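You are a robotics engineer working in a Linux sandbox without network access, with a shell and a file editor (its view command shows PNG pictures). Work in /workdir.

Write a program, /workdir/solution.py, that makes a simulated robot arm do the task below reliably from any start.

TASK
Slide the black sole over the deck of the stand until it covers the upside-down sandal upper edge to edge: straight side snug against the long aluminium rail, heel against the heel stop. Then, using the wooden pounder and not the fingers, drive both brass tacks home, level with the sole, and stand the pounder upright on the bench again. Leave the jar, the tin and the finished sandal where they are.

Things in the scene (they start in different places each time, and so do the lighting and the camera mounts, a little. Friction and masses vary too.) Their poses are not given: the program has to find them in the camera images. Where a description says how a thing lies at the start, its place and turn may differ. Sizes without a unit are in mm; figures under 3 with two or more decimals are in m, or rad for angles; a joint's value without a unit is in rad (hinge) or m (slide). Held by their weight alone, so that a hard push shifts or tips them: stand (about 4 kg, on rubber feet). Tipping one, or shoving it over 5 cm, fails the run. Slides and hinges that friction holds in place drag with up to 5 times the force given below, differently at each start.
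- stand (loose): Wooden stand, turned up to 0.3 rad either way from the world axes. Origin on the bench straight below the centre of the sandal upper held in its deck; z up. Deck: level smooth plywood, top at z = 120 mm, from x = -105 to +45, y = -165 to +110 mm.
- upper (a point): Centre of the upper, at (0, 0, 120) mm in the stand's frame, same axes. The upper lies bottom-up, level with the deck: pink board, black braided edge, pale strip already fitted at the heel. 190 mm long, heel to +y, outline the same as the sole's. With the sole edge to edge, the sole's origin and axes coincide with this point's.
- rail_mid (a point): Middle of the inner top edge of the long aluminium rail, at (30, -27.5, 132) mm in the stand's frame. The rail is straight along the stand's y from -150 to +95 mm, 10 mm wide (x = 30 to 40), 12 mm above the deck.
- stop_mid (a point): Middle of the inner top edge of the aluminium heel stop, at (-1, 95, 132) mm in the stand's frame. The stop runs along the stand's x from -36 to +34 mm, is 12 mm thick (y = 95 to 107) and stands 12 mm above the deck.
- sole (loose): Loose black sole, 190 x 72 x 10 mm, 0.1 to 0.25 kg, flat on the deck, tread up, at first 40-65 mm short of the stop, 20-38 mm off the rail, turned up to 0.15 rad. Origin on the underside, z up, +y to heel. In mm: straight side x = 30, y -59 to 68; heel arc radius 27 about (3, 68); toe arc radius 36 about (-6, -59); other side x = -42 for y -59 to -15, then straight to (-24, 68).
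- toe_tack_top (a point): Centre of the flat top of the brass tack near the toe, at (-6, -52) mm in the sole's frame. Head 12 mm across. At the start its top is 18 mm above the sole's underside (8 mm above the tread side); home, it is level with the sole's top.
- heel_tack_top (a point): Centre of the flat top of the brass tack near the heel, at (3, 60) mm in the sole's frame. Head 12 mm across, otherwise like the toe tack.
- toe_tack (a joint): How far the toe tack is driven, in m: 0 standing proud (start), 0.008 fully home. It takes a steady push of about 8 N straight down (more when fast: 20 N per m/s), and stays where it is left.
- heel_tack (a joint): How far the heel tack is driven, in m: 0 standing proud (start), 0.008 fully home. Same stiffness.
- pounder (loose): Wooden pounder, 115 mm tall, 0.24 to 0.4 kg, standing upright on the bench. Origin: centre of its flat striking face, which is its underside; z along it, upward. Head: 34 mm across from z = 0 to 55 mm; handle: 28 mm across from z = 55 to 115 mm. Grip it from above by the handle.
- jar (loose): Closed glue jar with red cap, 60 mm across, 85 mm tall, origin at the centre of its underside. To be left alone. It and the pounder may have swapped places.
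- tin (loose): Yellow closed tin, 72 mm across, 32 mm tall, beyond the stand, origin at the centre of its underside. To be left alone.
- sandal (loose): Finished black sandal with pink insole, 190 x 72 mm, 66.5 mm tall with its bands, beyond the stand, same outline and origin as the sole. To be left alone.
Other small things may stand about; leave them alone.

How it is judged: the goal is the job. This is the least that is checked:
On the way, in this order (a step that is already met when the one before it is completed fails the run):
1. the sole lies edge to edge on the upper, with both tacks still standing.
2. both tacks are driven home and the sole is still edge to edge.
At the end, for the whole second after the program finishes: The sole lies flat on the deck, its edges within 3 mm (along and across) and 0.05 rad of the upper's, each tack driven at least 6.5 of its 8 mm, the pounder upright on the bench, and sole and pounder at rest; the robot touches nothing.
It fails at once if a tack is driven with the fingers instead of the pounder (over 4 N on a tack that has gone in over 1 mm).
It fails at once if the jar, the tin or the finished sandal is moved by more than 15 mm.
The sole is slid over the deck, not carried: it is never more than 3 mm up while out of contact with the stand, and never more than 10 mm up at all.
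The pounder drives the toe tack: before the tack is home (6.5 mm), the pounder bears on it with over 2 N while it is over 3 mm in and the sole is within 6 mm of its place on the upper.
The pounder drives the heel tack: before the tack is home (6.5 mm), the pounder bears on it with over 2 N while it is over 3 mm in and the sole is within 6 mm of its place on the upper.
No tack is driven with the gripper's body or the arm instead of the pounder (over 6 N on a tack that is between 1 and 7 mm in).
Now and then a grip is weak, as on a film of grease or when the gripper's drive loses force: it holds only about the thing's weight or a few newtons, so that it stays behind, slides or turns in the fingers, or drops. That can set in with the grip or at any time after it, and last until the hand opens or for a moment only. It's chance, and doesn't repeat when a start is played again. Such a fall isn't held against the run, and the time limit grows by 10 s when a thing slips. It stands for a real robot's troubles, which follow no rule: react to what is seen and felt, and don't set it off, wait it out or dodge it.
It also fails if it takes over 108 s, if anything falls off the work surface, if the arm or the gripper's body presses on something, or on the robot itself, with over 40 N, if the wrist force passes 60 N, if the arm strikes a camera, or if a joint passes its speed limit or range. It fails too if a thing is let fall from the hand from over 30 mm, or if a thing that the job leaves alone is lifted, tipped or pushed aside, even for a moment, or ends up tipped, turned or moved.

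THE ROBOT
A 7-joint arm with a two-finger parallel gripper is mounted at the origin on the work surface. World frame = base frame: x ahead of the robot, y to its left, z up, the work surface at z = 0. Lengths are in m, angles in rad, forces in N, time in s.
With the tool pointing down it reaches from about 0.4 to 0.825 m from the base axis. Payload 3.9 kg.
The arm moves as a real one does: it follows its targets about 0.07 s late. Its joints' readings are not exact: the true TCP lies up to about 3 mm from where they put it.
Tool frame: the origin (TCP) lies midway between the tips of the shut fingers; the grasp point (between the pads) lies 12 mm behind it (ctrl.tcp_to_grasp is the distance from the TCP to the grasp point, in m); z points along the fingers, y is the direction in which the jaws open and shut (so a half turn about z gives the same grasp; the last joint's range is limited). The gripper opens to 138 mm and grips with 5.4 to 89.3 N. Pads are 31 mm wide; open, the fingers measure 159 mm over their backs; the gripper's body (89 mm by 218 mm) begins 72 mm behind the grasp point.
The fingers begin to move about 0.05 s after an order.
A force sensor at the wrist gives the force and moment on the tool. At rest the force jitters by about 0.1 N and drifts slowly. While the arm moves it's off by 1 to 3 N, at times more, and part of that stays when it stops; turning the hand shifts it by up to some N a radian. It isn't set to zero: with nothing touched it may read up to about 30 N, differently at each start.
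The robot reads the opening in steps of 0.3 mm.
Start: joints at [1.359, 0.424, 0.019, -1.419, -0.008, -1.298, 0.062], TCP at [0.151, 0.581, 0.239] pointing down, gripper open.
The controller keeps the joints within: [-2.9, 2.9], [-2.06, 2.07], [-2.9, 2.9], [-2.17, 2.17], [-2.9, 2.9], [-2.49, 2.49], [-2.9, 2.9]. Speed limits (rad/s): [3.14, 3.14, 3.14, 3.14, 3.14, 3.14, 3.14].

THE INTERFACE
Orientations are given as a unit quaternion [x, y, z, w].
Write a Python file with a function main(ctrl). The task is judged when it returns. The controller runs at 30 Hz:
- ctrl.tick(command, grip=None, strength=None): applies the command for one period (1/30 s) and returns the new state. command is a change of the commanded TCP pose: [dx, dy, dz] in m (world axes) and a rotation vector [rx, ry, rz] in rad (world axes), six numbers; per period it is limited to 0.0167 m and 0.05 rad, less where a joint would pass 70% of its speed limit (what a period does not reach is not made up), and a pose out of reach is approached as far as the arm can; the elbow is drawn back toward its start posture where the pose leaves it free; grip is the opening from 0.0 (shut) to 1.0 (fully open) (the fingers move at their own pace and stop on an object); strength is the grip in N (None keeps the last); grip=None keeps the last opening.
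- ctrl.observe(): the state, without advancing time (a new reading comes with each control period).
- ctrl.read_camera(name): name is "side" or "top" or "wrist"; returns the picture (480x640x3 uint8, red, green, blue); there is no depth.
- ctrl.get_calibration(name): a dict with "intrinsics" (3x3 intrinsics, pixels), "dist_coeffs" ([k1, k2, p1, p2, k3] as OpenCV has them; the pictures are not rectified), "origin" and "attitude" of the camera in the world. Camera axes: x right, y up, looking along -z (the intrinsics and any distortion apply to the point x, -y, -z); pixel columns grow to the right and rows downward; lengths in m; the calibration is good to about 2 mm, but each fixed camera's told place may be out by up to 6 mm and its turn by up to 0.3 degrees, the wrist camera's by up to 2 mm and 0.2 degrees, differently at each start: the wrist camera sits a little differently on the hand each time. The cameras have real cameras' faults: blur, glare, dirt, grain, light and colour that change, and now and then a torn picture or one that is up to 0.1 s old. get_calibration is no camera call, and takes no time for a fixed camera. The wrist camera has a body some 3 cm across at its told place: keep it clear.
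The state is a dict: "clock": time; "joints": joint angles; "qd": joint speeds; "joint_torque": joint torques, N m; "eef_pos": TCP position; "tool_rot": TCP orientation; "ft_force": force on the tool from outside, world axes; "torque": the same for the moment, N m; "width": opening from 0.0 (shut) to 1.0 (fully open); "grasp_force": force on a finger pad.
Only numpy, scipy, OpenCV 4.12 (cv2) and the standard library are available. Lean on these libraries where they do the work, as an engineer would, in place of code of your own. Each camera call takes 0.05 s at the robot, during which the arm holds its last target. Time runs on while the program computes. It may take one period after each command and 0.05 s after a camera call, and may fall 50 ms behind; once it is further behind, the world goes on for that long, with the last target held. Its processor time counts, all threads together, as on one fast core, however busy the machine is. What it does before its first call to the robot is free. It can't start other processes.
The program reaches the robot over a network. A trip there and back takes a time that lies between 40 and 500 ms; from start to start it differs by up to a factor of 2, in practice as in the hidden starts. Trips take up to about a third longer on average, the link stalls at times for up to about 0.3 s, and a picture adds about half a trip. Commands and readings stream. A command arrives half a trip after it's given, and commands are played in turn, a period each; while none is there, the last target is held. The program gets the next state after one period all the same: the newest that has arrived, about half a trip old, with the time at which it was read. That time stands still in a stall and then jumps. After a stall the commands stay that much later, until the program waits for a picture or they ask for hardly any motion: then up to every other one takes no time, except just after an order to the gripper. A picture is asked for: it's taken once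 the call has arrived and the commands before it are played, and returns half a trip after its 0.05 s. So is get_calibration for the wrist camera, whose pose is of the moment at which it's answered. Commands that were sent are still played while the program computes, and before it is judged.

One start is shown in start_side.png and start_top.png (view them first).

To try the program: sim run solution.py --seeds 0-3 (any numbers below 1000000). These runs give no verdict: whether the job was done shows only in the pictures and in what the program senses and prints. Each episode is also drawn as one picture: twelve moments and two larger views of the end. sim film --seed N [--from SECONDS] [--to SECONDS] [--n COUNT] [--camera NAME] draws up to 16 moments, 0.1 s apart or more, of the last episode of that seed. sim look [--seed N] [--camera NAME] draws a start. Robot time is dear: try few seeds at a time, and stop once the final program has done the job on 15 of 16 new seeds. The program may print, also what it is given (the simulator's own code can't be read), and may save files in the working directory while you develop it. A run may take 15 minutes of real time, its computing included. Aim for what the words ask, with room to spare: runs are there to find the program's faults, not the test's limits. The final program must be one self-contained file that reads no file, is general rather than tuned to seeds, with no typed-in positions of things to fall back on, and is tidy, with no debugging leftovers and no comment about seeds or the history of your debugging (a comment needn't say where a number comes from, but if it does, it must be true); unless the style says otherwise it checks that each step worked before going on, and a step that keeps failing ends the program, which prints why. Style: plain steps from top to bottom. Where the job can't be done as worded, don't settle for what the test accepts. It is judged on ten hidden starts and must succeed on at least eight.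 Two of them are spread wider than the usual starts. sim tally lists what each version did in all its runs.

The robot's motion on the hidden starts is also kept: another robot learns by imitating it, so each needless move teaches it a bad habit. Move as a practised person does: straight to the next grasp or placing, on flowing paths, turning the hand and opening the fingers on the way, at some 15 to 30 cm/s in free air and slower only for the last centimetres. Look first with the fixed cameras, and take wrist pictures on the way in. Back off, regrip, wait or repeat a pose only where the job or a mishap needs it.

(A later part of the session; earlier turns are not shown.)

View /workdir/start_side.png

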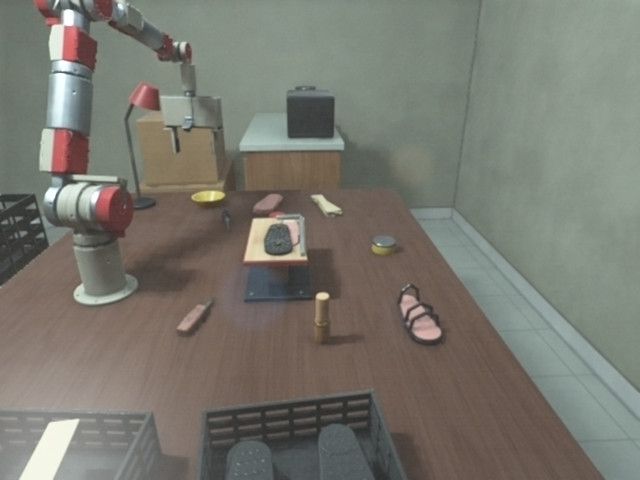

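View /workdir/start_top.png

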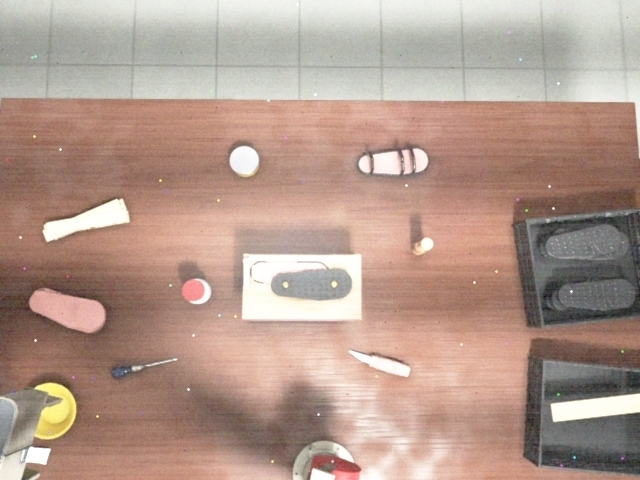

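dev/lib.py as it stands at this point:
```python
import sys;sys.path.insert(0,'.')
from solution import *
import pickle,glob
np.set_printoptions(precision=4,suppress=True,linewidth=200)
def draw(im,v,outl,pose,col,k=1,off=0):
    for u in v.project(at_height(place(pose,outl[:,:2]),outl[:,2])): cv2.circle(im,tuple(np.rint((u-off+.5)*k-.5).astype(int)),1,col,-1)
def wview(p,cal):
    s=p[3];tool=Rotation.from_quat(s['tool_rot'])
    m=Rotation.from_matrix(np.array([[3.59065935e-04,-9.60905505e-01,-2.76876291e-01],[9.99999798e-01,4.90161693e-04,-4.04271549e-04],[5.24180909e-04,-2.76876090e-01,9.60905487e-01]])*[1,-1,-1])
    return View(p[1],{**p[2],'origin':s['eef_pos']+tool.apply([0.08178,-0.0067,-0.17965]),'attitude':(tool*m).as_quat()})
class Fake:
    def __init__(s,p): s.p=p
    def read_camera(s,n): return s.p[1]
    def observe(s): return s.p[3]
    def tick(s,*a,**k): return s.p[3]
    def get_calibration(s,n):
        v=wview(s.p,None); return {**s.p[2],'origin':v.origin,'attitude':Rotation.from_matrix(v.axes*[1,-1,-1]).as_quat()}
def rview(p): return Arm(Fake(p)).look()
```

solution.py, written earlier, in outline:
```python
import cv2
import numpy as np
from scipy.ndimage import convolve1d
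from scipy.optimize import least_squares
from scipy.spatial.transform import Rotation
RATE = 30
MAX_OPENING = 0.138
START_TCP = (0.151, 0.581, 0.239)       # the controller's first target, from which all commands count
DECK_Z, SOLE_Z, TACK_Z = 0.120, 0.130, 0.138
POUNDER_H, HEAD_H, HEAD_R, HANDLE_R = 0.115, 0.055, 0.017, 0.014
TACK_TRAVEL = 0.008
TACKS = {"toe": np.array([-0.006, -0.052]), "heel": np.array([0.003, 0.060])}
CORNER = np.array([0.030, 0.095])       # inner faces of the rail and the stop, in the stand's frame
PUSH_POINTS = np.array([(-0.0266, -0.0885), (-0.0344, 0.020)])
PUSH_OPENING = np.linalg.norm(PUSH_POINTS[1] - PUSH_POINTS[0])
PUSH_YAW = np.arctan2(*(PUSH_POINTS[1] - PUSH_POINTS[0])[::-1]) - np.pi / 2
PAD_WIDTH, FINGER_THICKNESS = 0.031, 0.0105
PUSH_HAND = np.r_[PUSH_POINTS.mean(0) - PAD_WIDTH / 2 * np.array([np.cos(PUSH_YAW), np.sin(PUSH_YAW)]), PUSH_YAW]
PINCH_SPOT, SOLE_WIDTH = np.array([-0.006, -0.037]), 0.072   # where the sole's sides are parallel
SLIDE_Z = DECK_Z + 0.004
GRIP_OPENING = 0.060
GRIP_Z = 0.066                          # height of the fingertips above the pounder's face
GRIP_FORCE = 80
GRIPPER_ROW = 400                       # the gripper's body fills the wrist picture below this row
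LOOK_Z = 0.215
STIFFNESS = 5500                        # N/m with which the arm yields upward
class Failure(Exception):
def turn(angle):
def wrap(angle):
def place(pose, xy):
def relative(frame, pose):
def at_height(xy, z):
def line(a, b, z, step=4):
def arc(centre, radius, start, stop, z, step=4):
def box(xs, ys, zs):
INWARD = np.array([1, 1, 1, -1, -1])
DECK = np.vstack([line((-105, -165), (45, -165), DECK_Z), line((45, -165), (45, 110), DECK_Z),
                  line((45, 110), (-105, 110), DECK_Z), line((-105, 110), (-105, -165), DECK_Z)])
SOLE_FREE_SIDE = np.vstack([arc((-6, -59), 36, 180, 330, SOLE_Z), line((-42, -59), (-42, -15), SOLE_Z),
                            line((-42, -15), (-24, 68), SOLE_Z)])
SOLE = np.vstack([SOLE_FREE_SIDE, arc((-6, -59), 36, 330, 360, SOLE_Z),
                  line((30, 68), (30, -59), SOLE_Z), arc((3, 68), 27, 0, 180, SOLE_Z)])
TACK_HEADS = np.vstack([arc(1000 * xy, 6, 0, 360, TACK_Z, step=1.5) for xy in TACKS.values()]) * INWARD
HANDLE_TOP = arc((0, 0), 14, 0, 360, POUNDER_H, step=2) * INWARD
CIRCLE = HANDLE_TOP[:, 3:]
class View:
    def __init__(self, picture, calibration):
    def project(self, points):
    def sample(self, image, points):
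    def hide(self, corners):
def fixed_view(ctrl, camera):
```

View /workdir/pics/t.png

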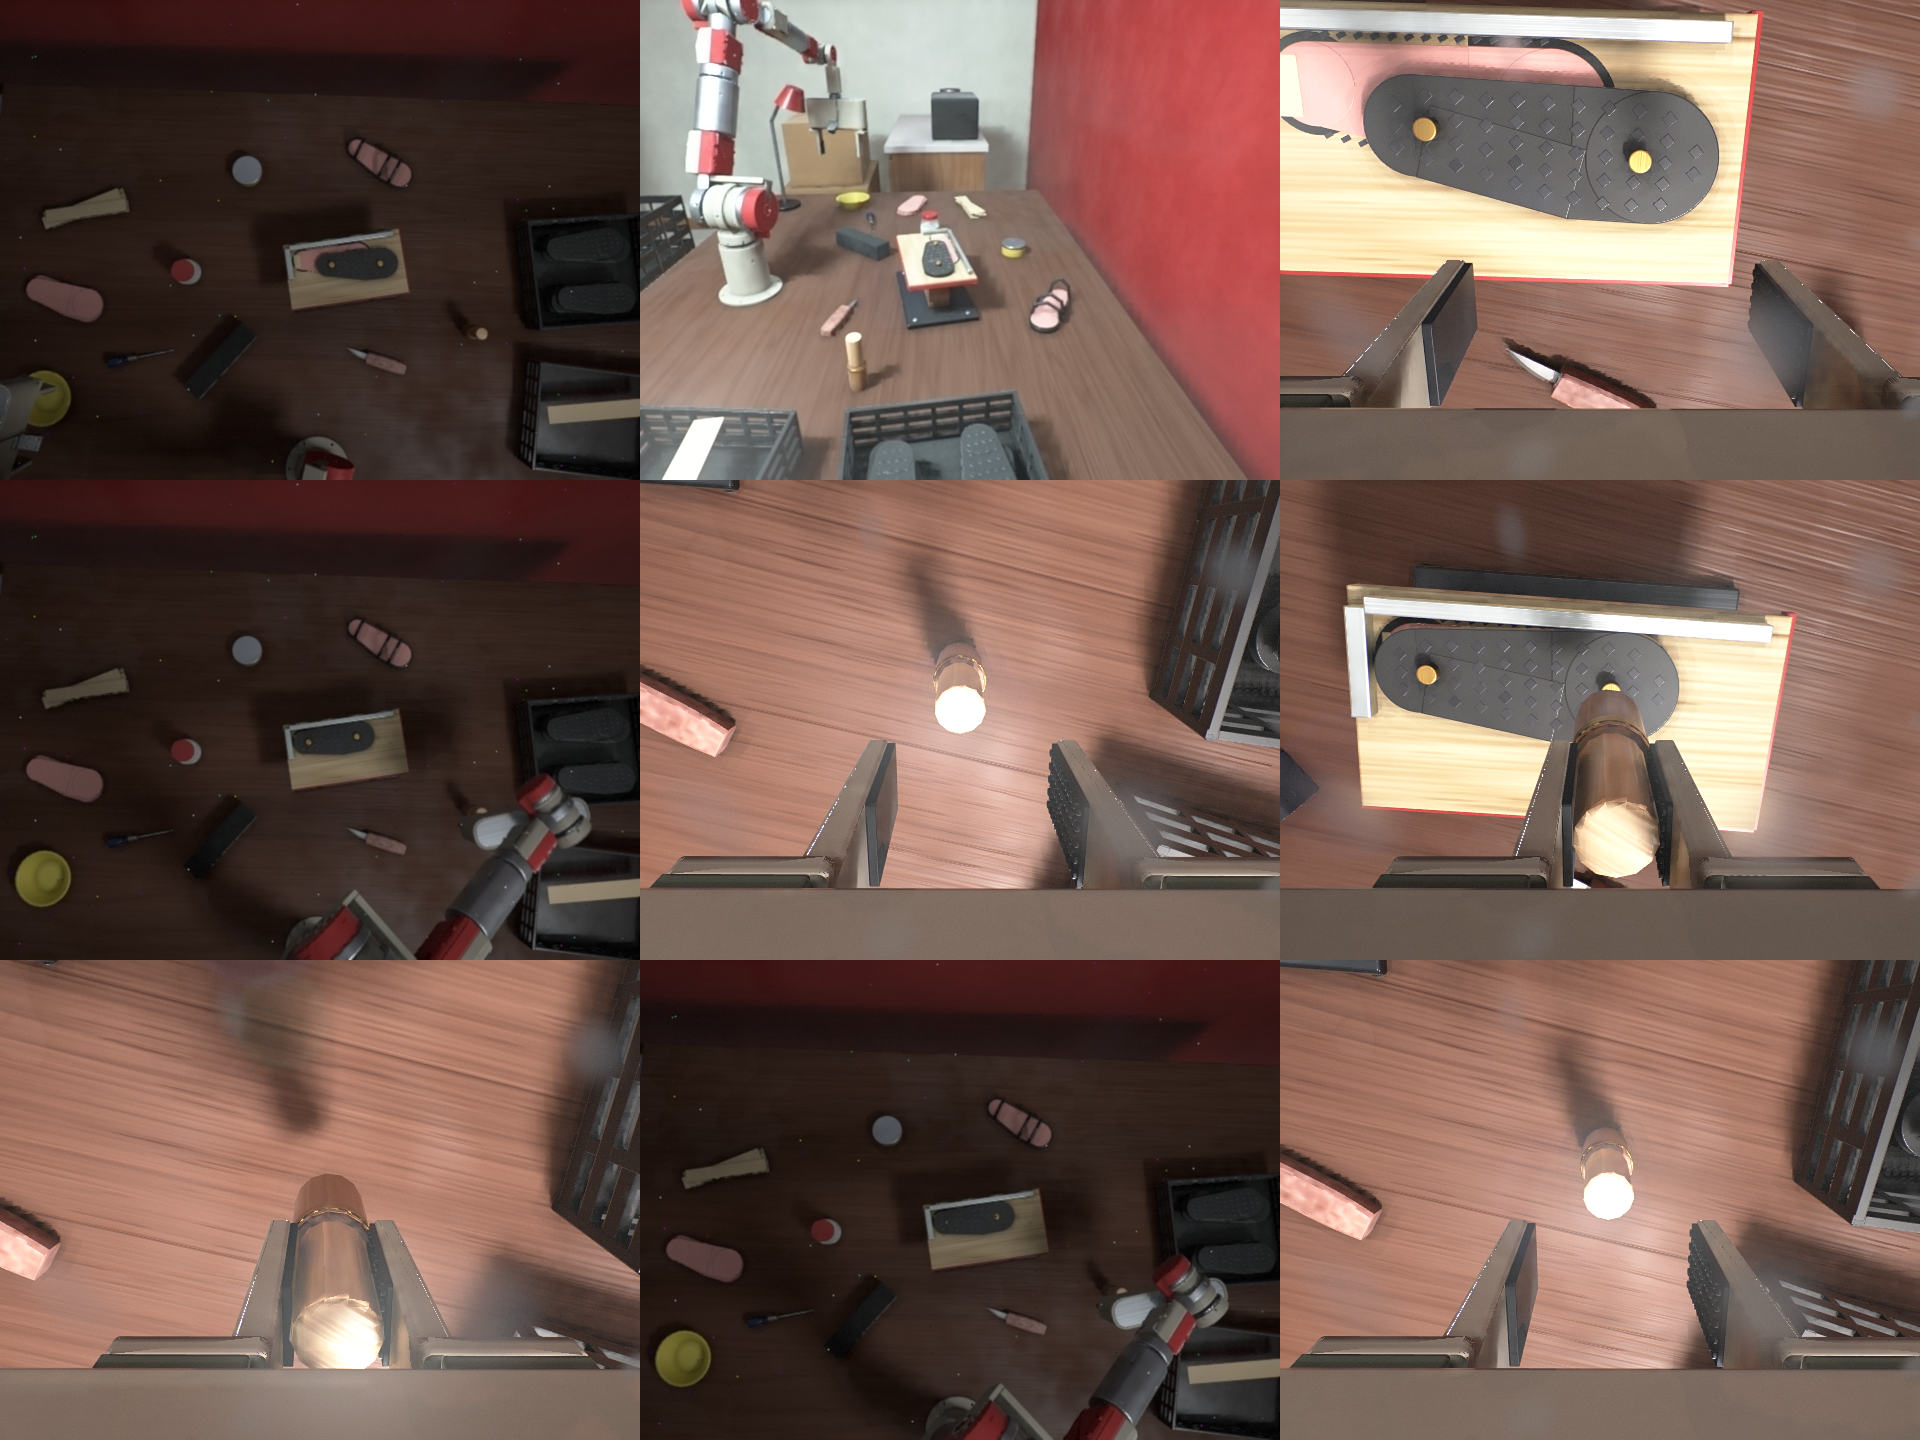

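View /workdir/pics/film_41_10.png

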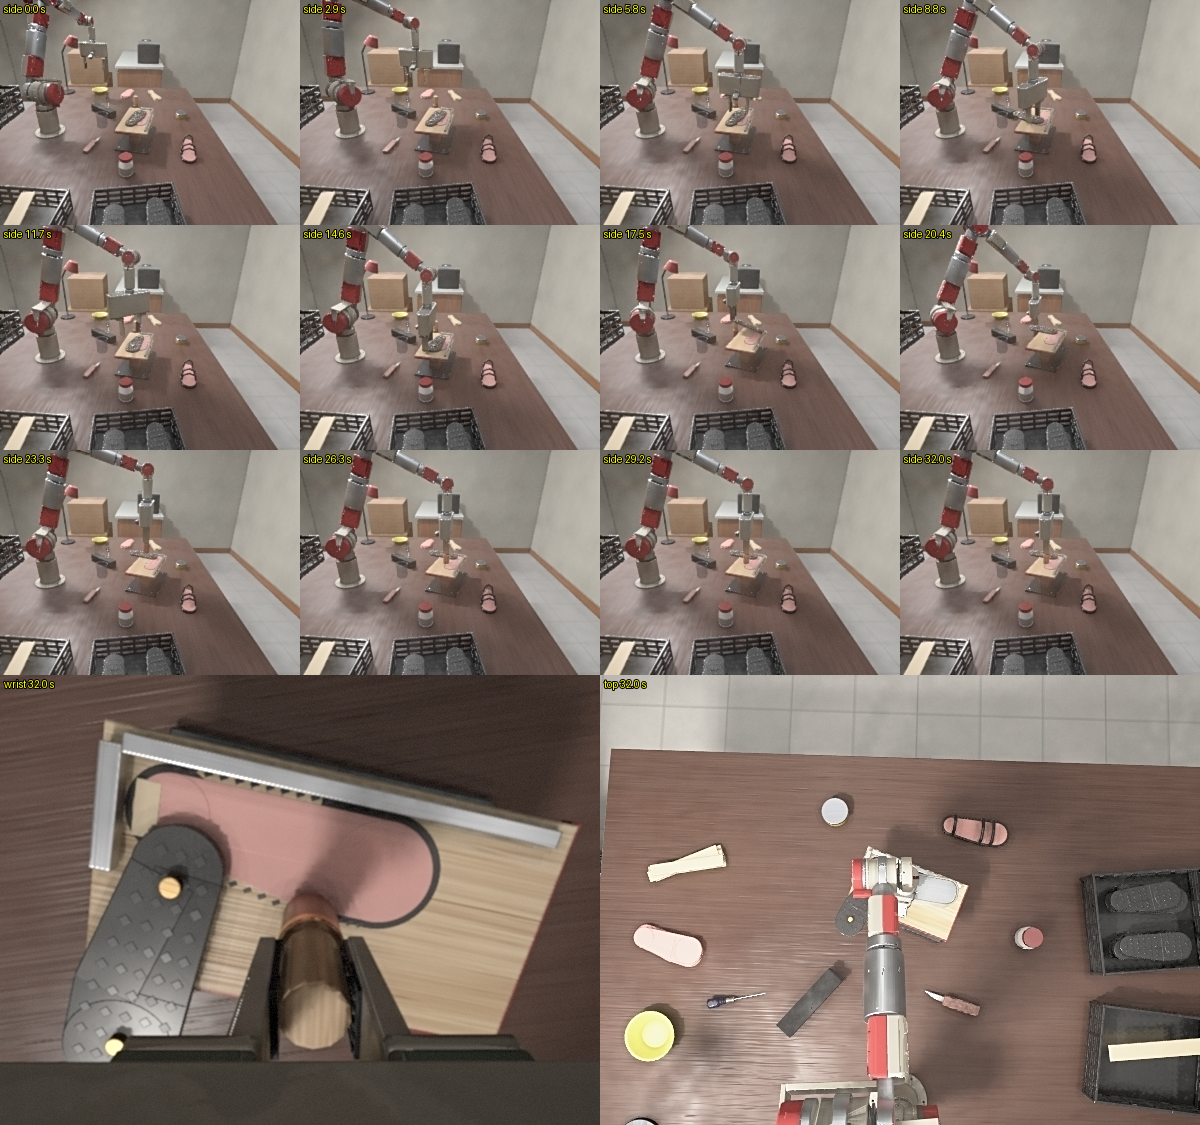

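```bash
cd /workdir; cat > dev/t7.py <<'E'
from lib import *
import solution,io,contextlib
TOP=arc((0,0),13.3,0,360,POUNDER_H,step=2)*INWARD
ims=[]
for f in sorted(glob.glob('data/r_7*')):
    L,P,cal=pickle.load(open(f,'rb'))
    top=View(P[0][1],P[0][2]); st=find_stand(top); so=find_sole(top,st)
    with contextlib.redirect_stdout(io.StringIO()):
        w=rview(P[2]); c=measure_sole(w,so)
    s2=st.copy(); s2[:2]+=c[:2]-so[:2]
    s3,q=refine(w,DECK,s2); print(f,relative(s2,c),relative(s3,c),round(q,2))
    for p in P:
        if p[0]=='wrist' and 0.15<p[3]['width']<0.25:
            with contextlib.redirect_stdout(io.StringIO()): w=rview(p)
            tcp=p[3]['eef_pos']; R=[]
            for s in np.arange(-.012,.046,.003):
                o=TOP.copy(); o[:,2]=tcp[2]+.049-s
                pose,sc=search(w,o,tcp[:2],.004,[0],.001); R.append((sc,s,*(pose[:2]-tcp[:2])))
            R=np.array(R); print('    ',R[R[:,0].argmax()],R[:,0].round(2)); ims.append(p[1][160:420,220:440])
while len(ims)%7: ims.append(ims[0]*0)
cv2.imwrite('pics/t.png',np.vstack([np.hstack(ims[i:i+7]) for i in range(0,len(ims),7)])[...,::-1])
# crate corner height
L,P,cal=pickle.load(open('data/r_776406157.pkl','rb'))
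t,s=View(P[0][1],P[0][2]),View(P[1][1],P[1][2])
r=least_squares(lambda x:np.r_[t.project(x)-(531,215),s.project(x)-(378,393)],[.6,-.5,.1]);print(r.x,r.fun)
E
python3 dev/t7.py
```

View /workdir/pics/t.png

```text
data/r_739274953.pkl [-0.0334 -0.0436  0.0993] [-0.0327 -0.043   0.097 ] 1.0
     [0.283 0.045 0.003 0.001] [0.15 0.2  0.23 0.23 0.23 0.25 0.26 0.2  0.17 0.15 0.17 0.17 0.18 0.2  0.21 0.21 0.22 0.25 0.27 0.28]
     [0.2857 0.045  0.003  0.001 ] [0.13 0.23 0.24 0.23 0.22 0.26 0.25 0.19 0.16 0.14 0.15 0.16 0.16 0.17 0.18 0.2  0.23 0.26 0.28 0.29]
data/r_740264483.pkl [-0.0176 -0.0487 -0.0552] [-0.0166 -0.0485 -0.0519] 0.61
     [ 0.3166  0.003  -0.003  -0.001 ] [0.22 0.29 0.29 0.28 0.28 0.32 0.29 0.17 0.13 0.13 0.13 0.14 0.14 0.13 0.12 0.11 0.09 0.1  0.16 0.2 ]
     [ 0.3881  0.003  -0.003  -0.001 ] [0.29 0.35 0.34 0.35 0.34 0.39 0.39 0.32 0.24 0.19 0.16 0.15 0.14 0.13 0.13 0.13 0.12 0.11 0.11 0.18]
data/r_741691737.pkl [-0.0361 -0.0553 -0.1356] [-0.037  -0.056  -0.1389] 0.85
     [ 0.2741 -0.006   0.005  -0.001 ] [0.12 0.22 0.27 0.27 0.26 0.23 0.2  0.15 0.08 0.08 0.08 0.09 0.1  0.11 0.11 0.14 0.15 0.19 0.2  0.23]
     [ 0.2296 -0.006   0.005  -0.002 ] [0.12 0.22 0.23 0.21 0.2  0.18 0.14 0.11 0.12 0.13 0.14 0.14 0.14 0.13 0.12 0.13 0.14 0.15 0.17 0.2 ]
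data/r_743087607.pkl [-0.0437 -0.0378  0.0098] [-0.0461 -0.0394  0.0072] 1.0
     [ 0.3313 -0.009   0.005  -0.003 ] [0.24 0.33 0.33 0.32 0.31 0.32 0.3  0.24 0.17 0.13 0.12 0.11 0.11 0.11 0.11 0.11 0.1  0.11 0.14 0.16]
     [ 0.3589 -0.009   0.005  -0.003 ] [0.25 0.36 0.33 0.32 0.31 0.32 0.3  0.25 0.18 0.13 0.11 0.11 0.11 0.12 0.12 0.12 0.11 0.09 0.12 0.15]
data/r_754880202.pkl [-0.0326 -0.0393 -0.1126] [-0.0355 -0.0416 -0.1104] 0.99
data/r_769213236.pkl [-0.0444 -0.0182  0.27  ] [-0.0438 -0.0176  0.2655] 0.95
     [ 0.1956  0.012  -0.001  -0.002 ] [0.09 0.12 0.14 0.16 0.18 0.19 0.18 0.19 0.2  0.18 0.19 0.15 0.1  0.09 0.09 0.09 0.09 0.09 0.1  0.11]
     [ 0.2556  0.018  -0.004  -0.003 ] [0.1  0.1  0.1  0.15 0.21 0.24 0.24 0.25 0.25 0.25 0.26 0.23 0.13 0.1  0.1  0.1  0.1  0.1  0.1  0.1 ]
data/r_770008056.pkl [-0.0375 -0.0245  3.033 ] [-0.0392 -0.0239  3.0305] 0.73
     [ 0.325  0.009 -0.004  0.003] [0.22 0.23 0.31 0.31 0.31 0.32 0.32 0.32 0.24 0.17 0.12 0.1  0.09 0.08 0.07 0.06 0.06 0.08 0.12 0.15]
data/r_776406157.pkl [-0.0206 -0.054  -0.0373] [-0.022  -0.0549 -0.0373] 0.75
     [ 0.4176  0.006  -0.004  -0.002 ] [0.25 0.31 0.34 0.35 0.38 0.4  0.42 0.31 0.22 0.16 0.13 0.12 0.11 0.11 0.1  0.1  0.09 0.15 0.18 0.2 ]
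     [ 0.2212 -0.     -0.004  -0.002 ] [0.2  0.19 0.2  0.2  0.22 0.18 0.15 0.13 0.09 0.08 0.07 0.08 0.08 0.09 0.12 0.16 0.17 0.18 0.19 0.2 ]
[ 0.6222 -0.5079  0.0894] [-0.2015  2.5019  1.6029 -0.2777]
```

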